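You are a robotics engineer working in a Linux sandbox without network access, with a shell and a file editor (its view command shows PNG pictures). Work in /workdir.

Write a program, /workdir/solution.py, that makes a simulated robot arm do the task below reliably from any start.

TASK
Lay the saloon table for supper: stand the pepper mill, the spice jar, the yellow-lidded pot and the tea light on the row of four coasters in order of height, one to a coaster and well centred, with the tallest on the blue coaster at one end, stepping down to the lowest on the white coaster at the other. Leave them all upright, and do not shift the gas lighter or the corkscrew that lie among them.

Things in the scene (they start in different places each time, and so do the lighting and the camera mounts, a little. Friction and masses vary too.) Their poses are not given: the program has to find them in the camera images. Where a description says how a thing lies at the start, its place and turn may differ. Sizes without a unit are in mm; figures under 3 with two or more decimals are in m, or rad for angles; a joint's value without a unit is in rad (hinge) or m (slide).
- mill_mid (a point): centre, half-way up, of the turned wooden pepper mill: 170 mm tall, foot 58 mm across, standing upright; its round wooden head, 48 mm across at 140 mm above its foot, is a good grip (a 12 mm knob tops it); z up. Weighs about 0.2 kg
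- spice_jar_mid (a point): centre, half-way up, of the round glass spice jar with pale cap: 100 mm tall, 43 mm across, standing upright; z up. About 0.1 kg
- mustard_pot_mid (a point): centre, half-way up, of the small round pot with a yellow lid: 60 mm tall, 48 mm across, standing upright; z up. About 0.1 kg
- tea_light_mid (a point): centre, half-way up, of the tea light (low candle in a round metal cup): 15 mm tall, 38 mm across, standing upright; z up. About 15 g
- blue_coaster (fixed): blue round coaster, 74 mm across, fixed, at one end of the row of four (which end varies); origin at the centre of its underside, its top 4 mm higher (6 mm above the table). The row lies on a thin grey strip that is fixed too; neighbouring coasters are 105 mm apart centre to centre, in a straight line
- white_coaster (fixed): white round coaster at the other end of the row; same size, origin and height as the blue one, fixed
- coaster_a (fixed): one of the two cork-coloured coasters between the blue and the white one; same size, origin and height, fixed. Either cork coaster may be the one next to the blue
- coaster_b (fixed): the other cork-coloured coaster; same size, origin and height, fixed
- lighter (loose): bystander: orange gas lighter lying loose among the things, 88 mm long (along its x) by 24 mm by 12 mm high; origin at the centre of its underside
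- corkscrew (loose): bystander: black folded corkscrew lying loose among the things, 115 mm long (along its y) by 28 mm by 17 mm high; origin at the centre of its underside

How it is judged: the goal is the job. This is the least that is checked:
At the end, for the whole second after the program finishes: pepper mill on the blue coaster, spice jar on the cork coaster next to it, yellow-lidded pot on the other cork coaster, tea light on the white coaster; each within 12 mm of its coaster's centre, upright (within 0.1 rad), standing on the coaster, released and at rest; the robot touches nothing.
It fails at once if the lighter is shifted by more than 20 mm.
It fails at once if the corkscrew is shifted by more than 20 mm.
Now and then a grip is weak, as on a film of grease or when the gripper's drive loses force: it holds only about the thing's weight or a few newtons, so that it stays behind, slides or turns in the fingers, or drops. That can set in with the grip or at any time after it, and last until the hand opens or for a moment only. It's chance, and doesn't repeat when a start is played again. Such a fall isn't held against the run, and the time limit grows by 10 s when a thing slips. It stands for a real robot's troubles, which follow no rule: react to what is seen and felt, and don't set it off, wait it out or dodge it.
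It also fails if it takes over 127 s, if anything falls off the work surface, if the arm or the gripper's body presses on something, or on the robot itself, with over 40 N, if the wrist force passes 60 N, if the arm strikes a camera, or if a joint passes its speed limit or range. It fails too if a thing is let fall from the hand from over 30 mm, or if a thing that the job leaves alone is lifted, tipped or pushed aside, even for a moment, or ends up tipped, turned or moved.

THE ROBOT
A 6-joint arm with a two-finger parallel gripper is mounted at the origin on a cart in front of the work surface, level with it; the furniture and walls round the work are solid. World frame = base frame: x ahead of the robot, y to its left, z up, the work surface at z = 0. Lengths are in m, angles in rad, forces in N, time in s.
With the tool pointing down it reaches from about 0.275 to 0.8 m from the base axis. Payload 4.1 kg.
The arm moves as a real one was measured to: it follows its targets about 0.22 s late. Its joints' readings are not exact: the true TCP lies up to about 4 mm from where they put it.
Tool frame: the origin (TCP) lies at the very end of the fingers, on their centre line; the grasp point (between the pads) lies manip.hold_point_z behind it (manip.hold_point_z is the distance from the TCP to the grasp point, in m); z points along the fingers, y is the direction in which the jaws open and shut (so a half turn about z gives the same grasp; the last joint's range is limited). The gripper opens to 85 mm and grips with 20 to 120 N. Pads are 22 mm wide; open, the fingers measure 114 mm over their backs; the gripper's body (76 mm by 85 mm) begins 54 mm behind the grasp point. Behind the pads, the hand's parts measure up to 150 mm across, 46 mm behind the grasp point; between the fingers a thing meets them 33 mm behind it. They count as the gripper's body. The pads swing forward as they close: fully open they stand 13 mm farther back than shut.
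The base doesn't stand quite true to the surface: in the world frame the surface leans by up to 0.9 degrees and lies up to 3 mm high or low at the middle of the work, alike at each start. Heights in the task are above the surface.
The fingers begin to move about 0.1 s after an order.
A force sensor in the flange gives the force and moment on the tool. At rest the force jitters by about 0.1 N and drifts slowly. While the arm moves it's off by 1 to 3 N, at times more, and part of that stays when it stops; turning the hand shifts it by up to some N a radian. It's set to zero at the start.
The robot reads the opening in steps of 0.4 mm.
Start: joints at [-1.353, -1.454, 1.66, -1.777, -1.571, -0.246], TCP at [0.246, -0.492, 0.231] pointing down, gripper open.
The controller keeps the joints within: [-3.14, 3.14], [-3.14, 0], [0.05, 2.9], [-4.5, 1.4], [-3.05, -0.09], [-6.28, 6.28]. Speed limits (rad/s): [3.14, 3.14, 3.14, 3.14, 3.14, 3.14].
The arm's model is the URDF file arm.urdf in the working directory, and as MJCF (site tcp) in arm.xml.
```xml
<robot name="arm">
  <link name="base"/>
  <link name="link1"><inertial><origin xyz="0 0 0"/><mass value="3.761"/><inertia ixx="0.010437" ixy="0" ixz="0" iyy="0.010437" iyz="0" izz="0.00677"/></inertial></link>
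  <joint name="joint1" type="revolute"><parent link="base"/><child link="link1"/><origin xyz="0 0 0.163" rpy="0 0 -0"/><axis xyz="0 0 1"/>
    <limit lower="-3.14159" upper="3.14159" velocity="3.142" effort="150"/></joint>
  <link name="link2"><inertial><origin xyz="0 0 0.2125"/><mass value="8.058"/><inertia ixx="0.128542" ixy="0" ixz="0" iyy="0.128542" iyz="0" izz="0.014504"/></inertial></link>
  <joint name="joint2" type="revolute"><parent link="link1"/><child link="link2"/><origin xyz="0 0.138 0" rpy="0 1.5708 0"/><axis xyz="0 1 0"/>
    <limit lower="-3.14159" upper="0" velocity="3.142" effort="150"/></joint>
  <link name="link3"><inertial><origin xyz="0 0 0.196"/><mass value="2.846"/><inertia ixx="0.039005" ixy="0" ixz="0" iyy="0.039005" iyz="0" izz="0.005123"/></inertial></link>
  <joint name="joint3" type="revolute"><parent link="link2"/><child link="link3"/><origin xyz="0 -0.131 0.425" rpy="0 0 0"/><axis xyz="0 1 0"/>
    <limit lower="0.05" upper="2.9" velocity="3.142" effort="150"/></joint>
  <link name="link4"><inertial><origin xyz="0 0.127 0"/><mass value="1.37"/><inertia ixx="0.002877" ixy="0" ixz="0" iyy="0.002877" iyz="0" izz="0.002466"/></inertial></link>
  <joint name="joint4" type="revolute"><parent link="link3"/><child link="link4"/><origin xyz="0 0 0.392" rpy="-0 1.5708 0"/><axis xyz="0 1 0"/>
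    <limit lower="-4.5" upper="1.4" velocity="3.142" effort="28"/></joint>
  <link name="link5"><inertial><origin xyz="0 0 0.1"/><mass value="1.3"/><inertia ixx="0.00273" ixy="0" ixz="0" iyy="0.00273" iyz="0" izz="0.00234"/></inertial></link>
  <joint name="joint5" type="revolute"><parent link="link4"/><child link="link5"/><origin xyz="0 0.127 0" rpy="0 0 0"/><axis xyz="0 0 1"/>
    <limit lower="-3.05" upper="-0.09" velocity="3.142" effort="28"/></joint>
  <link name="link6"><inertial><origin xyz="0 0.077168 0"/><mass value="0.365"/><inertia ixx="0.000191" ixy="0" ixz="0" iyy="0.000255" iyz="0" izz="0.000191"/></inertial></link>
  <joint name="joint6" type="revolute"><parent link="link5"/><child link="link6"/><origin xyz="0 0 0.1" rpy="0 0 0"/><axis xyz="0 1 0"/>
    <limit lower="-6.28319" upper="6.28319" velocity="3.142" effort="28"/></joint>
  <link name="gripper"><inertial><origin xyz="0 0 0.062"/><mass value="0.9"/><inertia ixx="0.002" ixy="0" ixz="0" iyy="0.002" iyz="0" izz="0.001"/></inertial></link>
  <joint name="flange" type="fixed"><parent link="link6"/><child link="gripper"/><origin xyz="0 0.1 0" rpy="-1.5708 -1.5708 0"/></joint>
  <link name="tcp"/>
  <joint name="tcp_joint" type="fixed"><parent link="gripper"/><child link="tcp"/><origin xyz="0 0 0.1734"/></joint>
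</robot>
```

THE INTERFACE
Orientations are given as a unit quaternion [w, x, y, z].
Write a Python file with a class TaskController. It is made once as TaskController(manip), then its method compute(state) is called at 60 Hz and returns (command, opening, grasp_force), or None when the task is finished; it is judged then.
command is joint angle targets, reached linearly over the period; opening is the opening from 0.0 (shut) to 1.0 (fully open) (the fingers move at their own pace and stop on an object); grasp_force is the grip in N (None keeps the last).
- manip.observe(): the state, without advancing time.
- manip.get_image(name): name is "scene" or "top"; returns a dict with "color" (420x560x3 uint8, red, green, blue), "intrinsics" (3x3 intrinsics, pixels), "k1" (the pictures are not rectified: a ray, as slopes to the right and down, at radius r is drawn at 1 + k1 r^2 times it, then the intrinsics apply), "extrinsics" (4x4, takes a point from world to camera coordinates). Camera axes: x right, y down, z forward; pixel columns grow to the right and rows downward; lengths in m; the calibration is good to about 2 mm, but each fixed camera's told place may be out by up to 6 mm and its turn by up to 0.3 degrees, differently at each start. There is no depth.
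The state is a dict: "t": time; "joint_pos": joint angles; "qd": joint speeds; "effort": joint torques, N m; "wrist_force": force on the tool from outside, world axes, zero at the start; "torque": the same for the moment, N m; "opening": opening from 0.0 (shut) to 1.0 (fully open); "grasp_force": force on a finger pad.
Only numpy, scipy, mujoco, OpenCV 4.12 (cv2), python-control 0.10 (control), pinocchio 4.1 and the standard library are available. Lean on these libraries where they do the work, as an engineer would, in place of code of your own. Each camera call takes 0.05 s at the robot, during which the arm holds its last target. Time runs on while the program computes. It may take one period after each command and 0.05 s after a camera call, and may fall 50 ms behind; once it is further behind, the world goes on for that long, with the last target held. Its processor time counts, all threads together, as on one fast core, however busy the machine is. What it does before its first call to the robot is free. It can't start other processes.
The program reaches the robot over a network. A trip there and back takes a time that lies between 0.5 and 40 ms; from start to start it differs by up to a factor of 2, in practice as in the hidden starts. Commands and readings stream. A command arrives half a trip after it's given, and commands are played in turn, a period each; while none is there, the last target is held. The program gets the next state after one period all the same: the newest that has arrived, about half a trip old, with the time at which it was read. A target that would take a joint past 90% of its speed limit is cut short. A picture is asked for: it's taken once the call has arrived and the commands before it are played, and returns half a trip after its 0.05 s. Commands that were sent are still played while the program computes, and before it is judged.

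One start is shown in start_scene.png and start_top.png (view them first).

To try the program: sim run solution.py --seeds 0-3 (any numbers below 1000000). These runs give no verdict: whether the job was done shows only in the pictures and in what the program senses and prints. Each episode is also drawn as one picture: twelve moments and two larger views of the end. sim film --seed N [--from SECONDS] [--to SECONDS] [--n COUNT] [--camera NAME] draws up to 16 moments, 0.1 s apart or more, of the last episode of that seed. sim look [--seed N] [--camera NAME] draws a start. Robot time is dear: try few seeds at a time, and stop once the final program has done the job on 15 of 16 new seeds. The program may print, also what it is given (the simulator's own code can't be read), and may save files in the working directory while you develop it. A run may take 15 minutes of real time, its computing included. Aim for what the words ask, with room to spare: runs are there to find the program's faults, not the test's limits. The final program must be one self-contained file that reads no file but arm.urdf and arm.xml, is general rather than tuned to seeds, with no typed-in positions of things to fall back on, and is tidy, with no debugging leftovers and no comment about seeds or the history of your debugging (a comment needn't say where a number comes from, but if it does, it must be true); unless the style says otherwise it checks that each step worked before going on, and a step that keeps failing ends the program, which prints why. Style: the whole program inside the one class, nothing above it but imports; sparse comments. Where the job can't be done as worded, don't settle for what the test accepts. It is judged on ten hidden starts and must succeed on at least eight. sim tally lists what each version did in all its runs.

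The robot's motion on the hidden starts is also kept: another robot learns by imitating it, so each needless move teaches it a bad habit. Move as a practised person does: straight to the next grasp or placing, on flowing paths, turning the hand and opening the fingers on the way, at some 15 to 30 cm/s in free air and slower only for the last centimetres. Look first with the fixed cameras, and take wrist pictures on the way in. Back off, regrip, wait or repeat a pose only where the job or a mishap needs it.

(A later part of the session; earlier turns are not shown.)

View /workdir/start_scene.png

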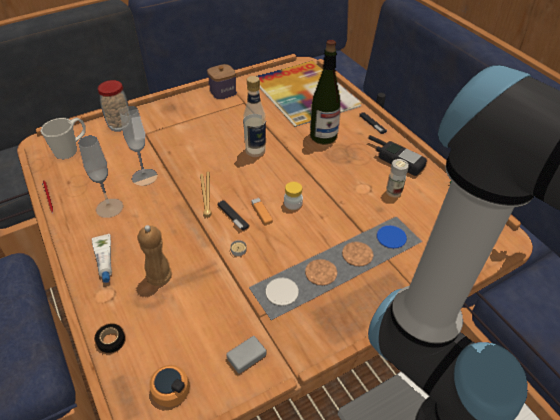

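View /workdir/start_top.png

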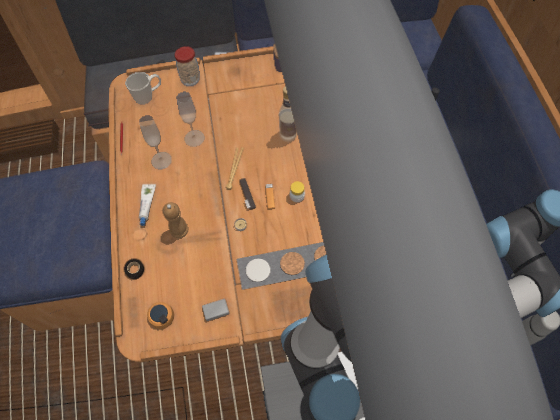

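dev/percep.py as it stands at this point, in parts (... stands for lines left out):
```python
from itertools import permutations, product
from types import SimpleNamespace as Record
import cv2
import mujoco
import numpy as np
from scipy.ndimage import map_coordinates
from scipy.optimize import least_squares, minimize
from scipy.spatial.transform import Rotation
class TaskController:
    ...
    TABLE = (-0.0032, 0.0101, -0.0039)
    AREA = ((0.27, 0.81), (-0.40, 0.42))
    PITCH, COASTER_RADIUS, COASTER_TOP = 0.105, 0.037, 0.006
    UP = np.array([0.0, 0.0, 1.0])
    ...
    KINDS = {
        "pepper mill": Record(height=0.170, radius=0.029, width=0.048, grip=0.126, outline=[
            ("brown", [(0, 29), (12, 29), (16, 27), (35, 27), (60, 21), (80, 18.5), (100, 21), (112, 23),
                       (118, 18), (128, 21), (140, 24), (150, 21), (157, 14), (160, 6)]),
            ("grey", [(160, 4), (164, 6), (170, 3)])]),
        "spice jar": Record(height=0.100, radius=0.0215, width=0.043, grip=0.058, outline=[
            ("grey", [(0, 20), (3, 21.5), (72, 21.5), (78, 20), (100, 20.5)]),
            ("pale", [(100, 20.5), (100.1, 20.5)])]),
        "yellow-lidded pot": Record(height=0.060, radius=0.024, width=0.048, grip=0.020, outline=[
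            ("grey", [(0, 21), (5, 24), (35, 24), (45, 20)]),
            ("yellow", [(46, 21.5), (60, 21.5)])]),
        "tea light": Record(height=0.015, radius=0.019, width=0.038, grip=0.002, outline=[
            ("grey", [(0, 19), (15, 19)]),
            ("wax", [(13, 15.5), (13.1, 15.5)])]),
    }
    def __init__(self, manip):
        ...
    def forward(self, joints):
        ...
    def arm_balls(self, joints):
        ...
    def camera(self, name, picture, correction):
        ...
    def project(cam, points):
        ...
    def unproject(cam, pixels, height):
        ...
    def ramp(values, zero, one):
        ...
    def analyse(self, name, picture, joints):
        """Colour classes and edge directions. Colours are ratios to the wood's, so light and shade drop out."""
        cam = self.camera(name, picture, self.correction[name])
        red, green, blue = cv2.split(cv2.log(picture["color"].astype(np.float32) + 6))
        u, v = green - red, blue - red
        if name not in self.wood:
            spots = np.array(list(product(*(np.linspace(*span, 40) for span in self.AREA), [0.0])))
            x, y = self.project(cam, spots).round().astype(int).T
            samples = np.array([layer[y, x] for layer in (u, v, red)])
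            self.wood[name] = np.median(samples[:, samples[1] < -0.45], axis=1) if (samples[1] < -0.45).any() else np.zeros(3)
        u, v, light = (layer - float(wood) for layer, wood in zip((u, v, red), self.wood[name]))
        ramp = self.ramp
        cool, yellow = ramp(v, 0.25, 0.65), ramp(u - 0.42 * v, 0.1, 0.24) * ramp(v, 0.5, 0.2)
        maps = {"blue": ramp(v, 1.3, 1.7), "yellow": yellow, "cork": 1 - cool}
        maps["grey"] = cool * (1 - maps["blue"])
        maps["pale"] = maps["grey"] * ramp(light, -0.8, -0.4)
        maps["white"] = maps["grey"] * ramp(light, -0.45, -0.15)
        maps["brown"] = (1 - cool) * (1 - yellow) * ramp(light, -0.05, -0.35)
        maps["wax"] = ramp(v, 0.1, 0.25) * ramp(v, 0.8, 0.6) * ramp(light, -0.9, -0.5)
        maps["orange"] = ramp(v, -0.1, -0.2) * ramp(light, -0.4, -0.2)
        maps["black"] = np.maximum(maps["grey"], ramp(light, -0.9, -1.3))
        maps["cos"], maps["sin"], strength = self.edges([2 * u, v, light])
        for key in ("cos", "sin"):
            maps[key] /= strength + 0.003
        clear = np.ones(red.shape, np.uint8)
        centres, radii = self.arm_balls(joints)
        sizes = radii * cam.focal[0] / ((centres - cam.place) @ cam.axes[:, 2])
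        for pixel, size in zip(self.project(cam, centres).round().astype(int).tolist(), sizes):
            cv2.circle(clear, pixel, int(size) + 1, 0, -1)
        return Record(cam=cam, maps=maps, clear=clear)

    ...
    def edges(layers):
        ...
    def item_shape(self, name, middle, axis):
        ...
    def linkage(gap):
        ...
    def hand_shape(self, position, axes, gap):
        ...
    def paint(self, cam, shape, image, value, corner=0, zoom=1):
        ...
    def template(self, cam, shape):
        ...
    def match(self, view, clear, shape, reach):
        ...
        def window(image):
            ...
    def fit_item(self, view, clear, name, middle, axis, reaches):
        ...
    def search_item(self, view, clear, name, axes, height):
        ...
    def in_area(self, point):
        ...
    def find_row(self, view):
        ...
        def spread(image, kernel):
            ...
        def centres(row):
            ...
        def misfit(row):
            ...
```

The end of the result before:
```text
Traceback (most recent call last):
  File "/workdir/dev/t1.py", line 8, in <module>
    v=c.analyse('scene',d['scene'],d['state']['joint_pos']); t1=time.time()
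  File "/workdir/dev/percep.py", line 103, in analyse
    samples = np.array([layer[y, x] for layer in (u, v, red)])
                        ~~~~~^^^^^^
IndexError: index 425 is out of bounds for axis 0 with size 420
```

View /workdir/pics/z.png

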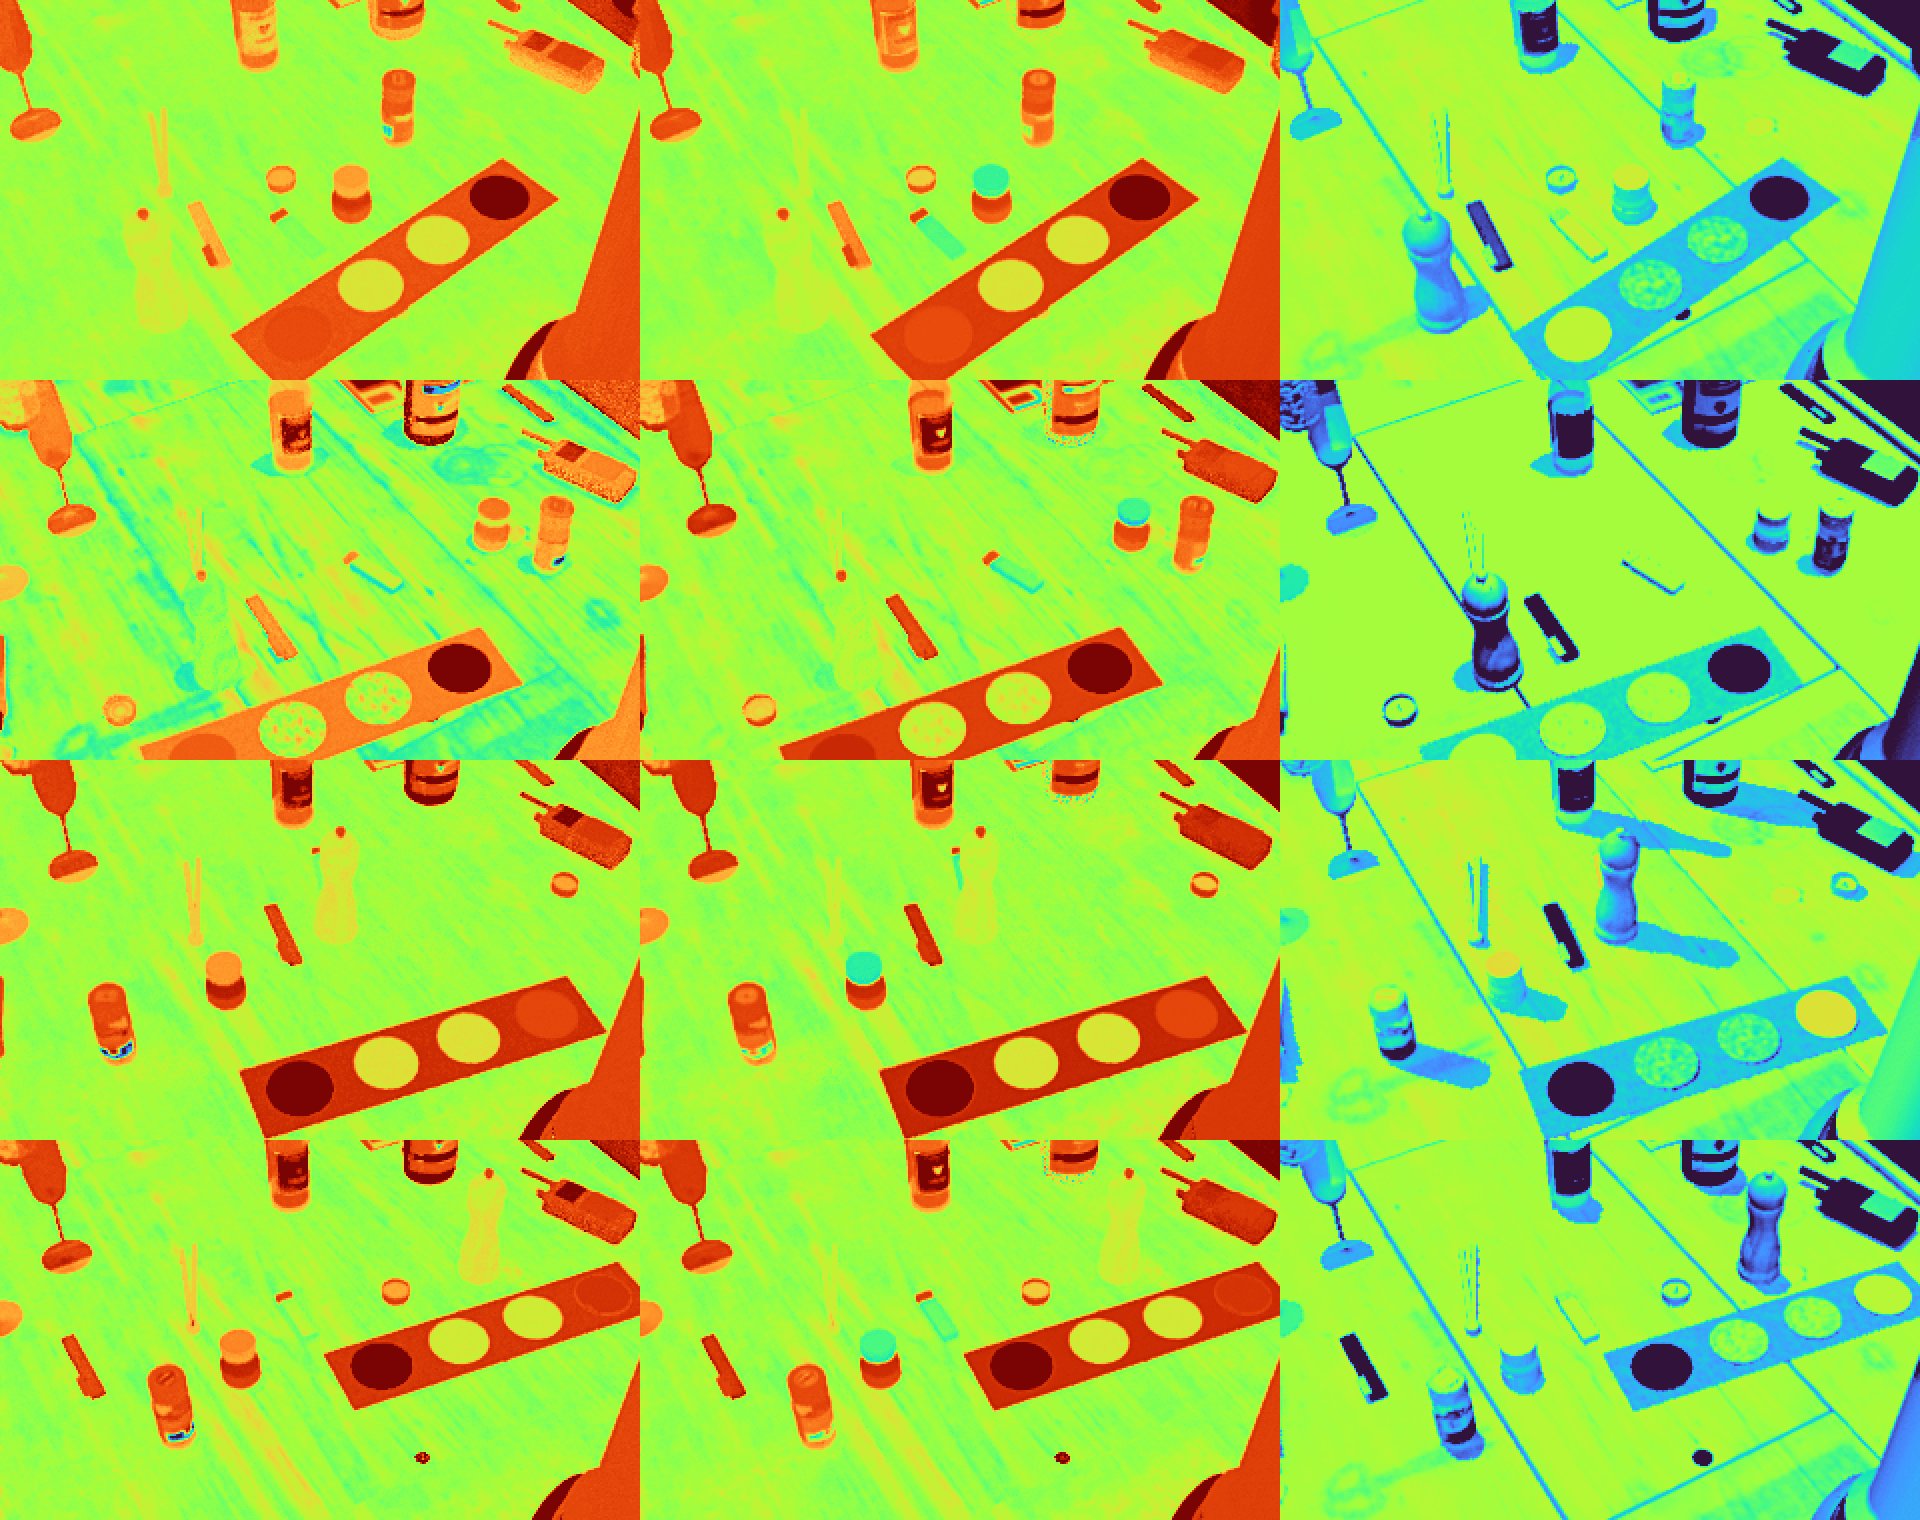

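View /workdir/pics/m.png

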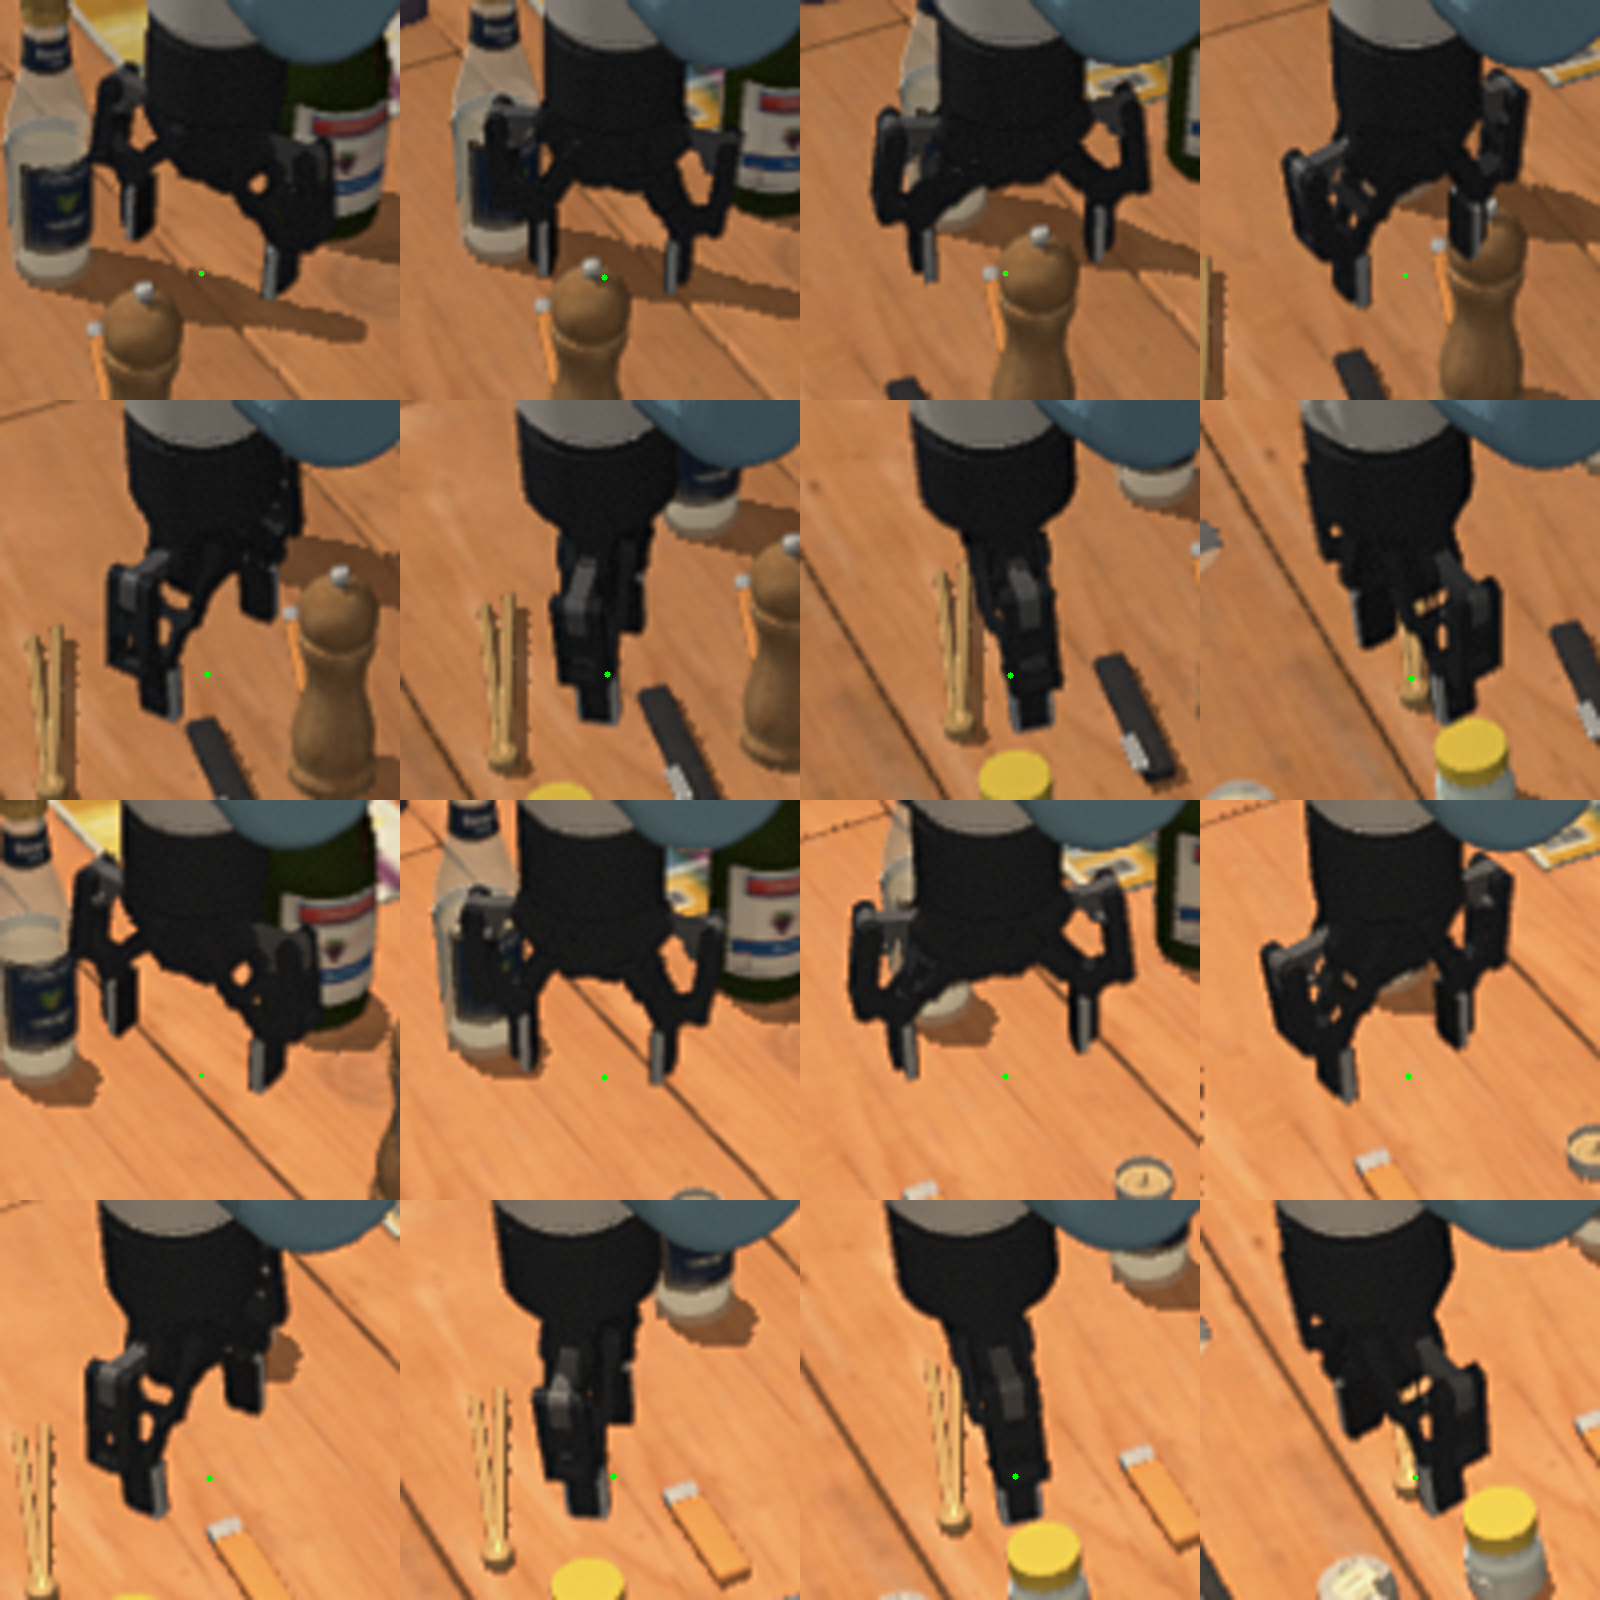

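```bash
cd /workdir; python3 - <<'E'
s=open('dev/percep.py').read()
s=s.replace("""            x, y = self.project(cam, spots).round().astype(int).T
            samples = np.array([layer[y, x] for layer in (u, v, red)])
            self.wood[name] = np.median(samples[:, samples[1] < -0.45], axis=1) if (samples[1] < -0.45).any() else np.zeros(3)
""","""            pixels = self.project(cam, spots).T[::-1]
            samples = np.array([map_coordinates(layer, pixels, order=0) for layer in (u, v, red)])
            self.wood[name] = np.median(samples[:, samples[1] <= samples[1].min(initial=0, where=samples[1] > -1.1) + 0.6], axis=1)
""").replace("samples[:, samples[1] <= samples[1].min(initial=0, where=samples[1] > -1.1) + 0.6]","samples[:, samples[1] <= max(-0.45, samples[1].min())]")
open('dev/percep.py','w').write(s)
E
python3 dev/t1.py
```

```text
000 row 0.73 0.3122 | 0.73 (0.25) 1.0 [0.555 0.246] | 0.78 (0.44) 1.0 [ 0.647 -0.133] | 0.87 (0.31) 1.0 [ 0.57  -0.012] | 0.82 (0.41) 1.0 [0.657 0.036] 0.013 0.039 0.050
001 row 0.82 0.3134 | 0.81 (0.31) 1.0 [ 0.599 -0.028] | 0.85 (0.42) 1.0 [ 0.593 -0.243] | 0.90 (0.34) 1.0 [0.553 0.299] | 0.76 (0.39) 0.8 [ 0.706 -0.056] 0.013 0.037 0.047
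002 row 0.73 0.3129 | 0.69 (0.27) 1.0 [0.513 0.177] | 0.76 (0.40) 0.7 [0.593 0.18 ] | 0.87 (0.32) 1.0 [ 0.664 -0.046] | 0.81 (0.35) 1.0 [ 0.573 -0.239] 0.006 0.036 0.048
003 row 0.80 0.3159 | 0.82 (0.27) 1.0 [0.673 0.013] | 0.80 (0.41) 1.0 [ 0.681 -0.153] | 0.88 (0.29) 1.0 [0.564 0.026] | 0.84 (0.37) 1.0 [0.621 0.272] 0.006 0.037 0.048
004 row 0.68 0.3147 | 0.75 (0.32) 1.0 [ 0.624 -0.297] | 0.76 (0.35) 1.0 [0.618 0.35 ] | 0.82 (0.29) 1.0 [ 0.639 -0.113] | 0.80 (0.43) 1.0 [0.535 0.13 ] 0.006 0.037 0.048
005 row 0.78 0.3144 | 0.72 (0.26) 1.0 [0.6   0.206] | 0.79 (0.43) 1.0 [ 0.548 -0.239] | 0.83 (0.33) 1.0 [ 0.621 -0.201] | 0.79 (0.46) 1.0 [0.601 0.326] 0.008 0.036 0.046
006 row 0.73 0.3150 | 0.75 (0.30) 1.0 [0.655 0.17 ] | 0.77 (0.42) 1.0 [ 0.617 -0.203] | 0.57 (0.30) 0.4 [ 0.678 -0.252] | 0.81 (0.40) 1.0 [0.699 0.072] 0.006 0.035 0.046
007 row 0.77 0.3139 | 0.81 (0.28) 1.0 [ 0.64  -0.212] | 0.80 (0.41) 1.0 [ 0.685 -0.001] | 0.83 (0.30) 1.0 [0.653 0.195] | 0.78 (0.41) 1.0 [ 0.556 -0.069] 0.009 0.036 0.047
008 row 0.65 0.3165 | 0.74 (0.34) 1.0 [0.558 0.033] | 0.71 (0.40) 1.0 [ 0.533 -0.216] | 0.84 (0.29) 1.0 [0.61 0.22] | 0.77 (0.47) 0.9 [ 0.676 -0.086] 0.007 0.038 0.049
009 row 0.76 0.3127 | 0.80 (0.30) 1.0 [ 0.57  -0.008] | 0.88 (0.43) 1.0 [0.601 0.124] | 0.85 (0.34) 1.0 [ 0.667 -0.216] | 0.82 (0.40) 1.0 [0.6   0.305] 0.006 0.037 0.049
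010 row 0.71 0.3148 | 0.74 (0.30) 1.0 [ 0.595 -0.266] | 0.72 (0.39) 1.0 [0.623 0.216] | 0.83 (0.31) 1.0 [ 0.645 -0.008] | 0.62 (0.40) 0.6 [ 0.714 -0.051] 0.006 0.035 0.047
011 row 0.81 0.3137 | 0.72 (0.29) 1.0 [ 0.657 -0.002] | 0.81 (0.41) 1.0 [0.599 0.317] | 0.89 (0.32) 1.0 [0.618 0.172] | 0.84 (0.37) 1.0 [ 0.582 -0.313] 0.007 0.036 0.047
012 row 0.85 0.3148 | 0.77 (0.28) 1.0 [ 0.604 -0.27 ] | 0.80 (0.40) 1.0 [0.577 0.102] | 0.90 (0.35) 1.0 [0.603 0.355] | 0.76 (0.34) 0.8 [0.65  0.029] 0.006 0.035 0.047
013 row 0.86 0.3152 | 0.78 (0.31) 1.0 [ 0.649 -0.106] | 0.82 (0.39) 1.0 [0.653 0.247] | 0.87 (0.32) 1.0 [ 0.625 -0.265] | 0.84 (0.35) 1.0 [0.632 0.113] 0.006 0.035 0.045
014 row 0.67 0.3147 | 0.76 (0.31) 1.0 [0.696 0.041] | 0.78 (0.39) 1.0 [ 0.665 -0.176] | 0.83 (0.29) 1.0 [ 0.546 -0.313] | 0.80 (0.40) 1.0 [0.604 0.275] 0.007 0.035 0.048
015 row 0.83 0.3135 | 0.79 (0.31) 1.0 [0.623 0.164] | 0.80 (0.38) 1.0 [ 0.608 -0.205] | 0.85 (0.32) 1.0 [ 0.582 -0.119] | 0.80 (0.43) 1.0 [0.574 0.287] 0.006 0.036 0.049
016 row 0.81 0.3118 | 0.77 (0.32) 1.0 [0.626 0.129] | 0.85 (0.41) 1.0 [ 0.597 -0.014] | 0.86 (0.32) 1.0 [ 0.526 -0.302] | 0.82 (0.40) 1.0 [0.594 0.285] 0.008 0.037 0.049
017 row 0.78 0.3151 | 0.81 (0.35) 1.0 [ 0.643 -0.198] | 0.82 (0.42) 1.0 [0.588 0.255] | 0.89 (0.33) 1.0 [0.634 0.152] | 0.84 (0.40) 1.0 [ 0.658 -0.079] 0.006 0.037 0.050
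018 row 0.75 0.3133 | 0.76 (0.30) 1.0 [ 0.567 -0.288] | 0.80 (0.40) 1.0 [0.607 0.367] | 0.87 (0.31) 1.0 [0.668 0.1  ] | 0.79 (0.40) 1.0 [0.617 0.026] 0.007 0.039 0.051
019 row 0.79 0.3150 | 0.82 (0.24) 1.0 [0.648 0.149] | 0.88 (0.39) 1.0 [ 0.628 -0.038] | 0.86 (0.32) 1.0 [ 0.637 -0.255] | 0.84 (0.36) 1.0 [0.566 0.066] 0.009 0.040 0.049
020 row 0.80 0.3145 | 0.72 (0.34) 1.0 [ 0.57  -0.255] | 0.79 (0.40) 1.0 [0.594 0.166] | 0.89 (0.35) 1.0 [0.669 0.21 ] | 0.82 (0.40) 1.0 [0.617 0.026] 0.007 0.036 0.047
021 row 0.79 0.3148 | 0.81 (0.27) 1.0 [0.599 0.363] | 0.78 (0.37) 1.0 [0.583 0.021] | 0.84 (0.32) 0.9 [ 0.531 -0.36 ] | 0.58 (0.37) 0.4 [ 0.674 -0.014] 0.006 0.034 0.043
022 row 0.67 0.3135 | 0.78 (0.30) 1.0 [0.581 0.282] | 0.72 (0.39) 1.0 [0.701 0.039] | 0.78 (0.31) 1.0 [ 0.66  -0.223] | 0.75 (0.47) 1.0 [0.581 0.009] 0.006 0.032 0.044
023 row 0.78 0.3147 | 0.64 (0.29) 1.0 [ 0.6   -0.319] | 0.76 (0.44) 1.0 [0.551 0.039] | 0.88 (0.31) 1.0 [0.686 0.095] | 0.82 (0.39) 1.0 [0.558 0.313] 0.007 0.034 0.046
```

View /workdir/pics/z.png

View /workdir/pics/m.png

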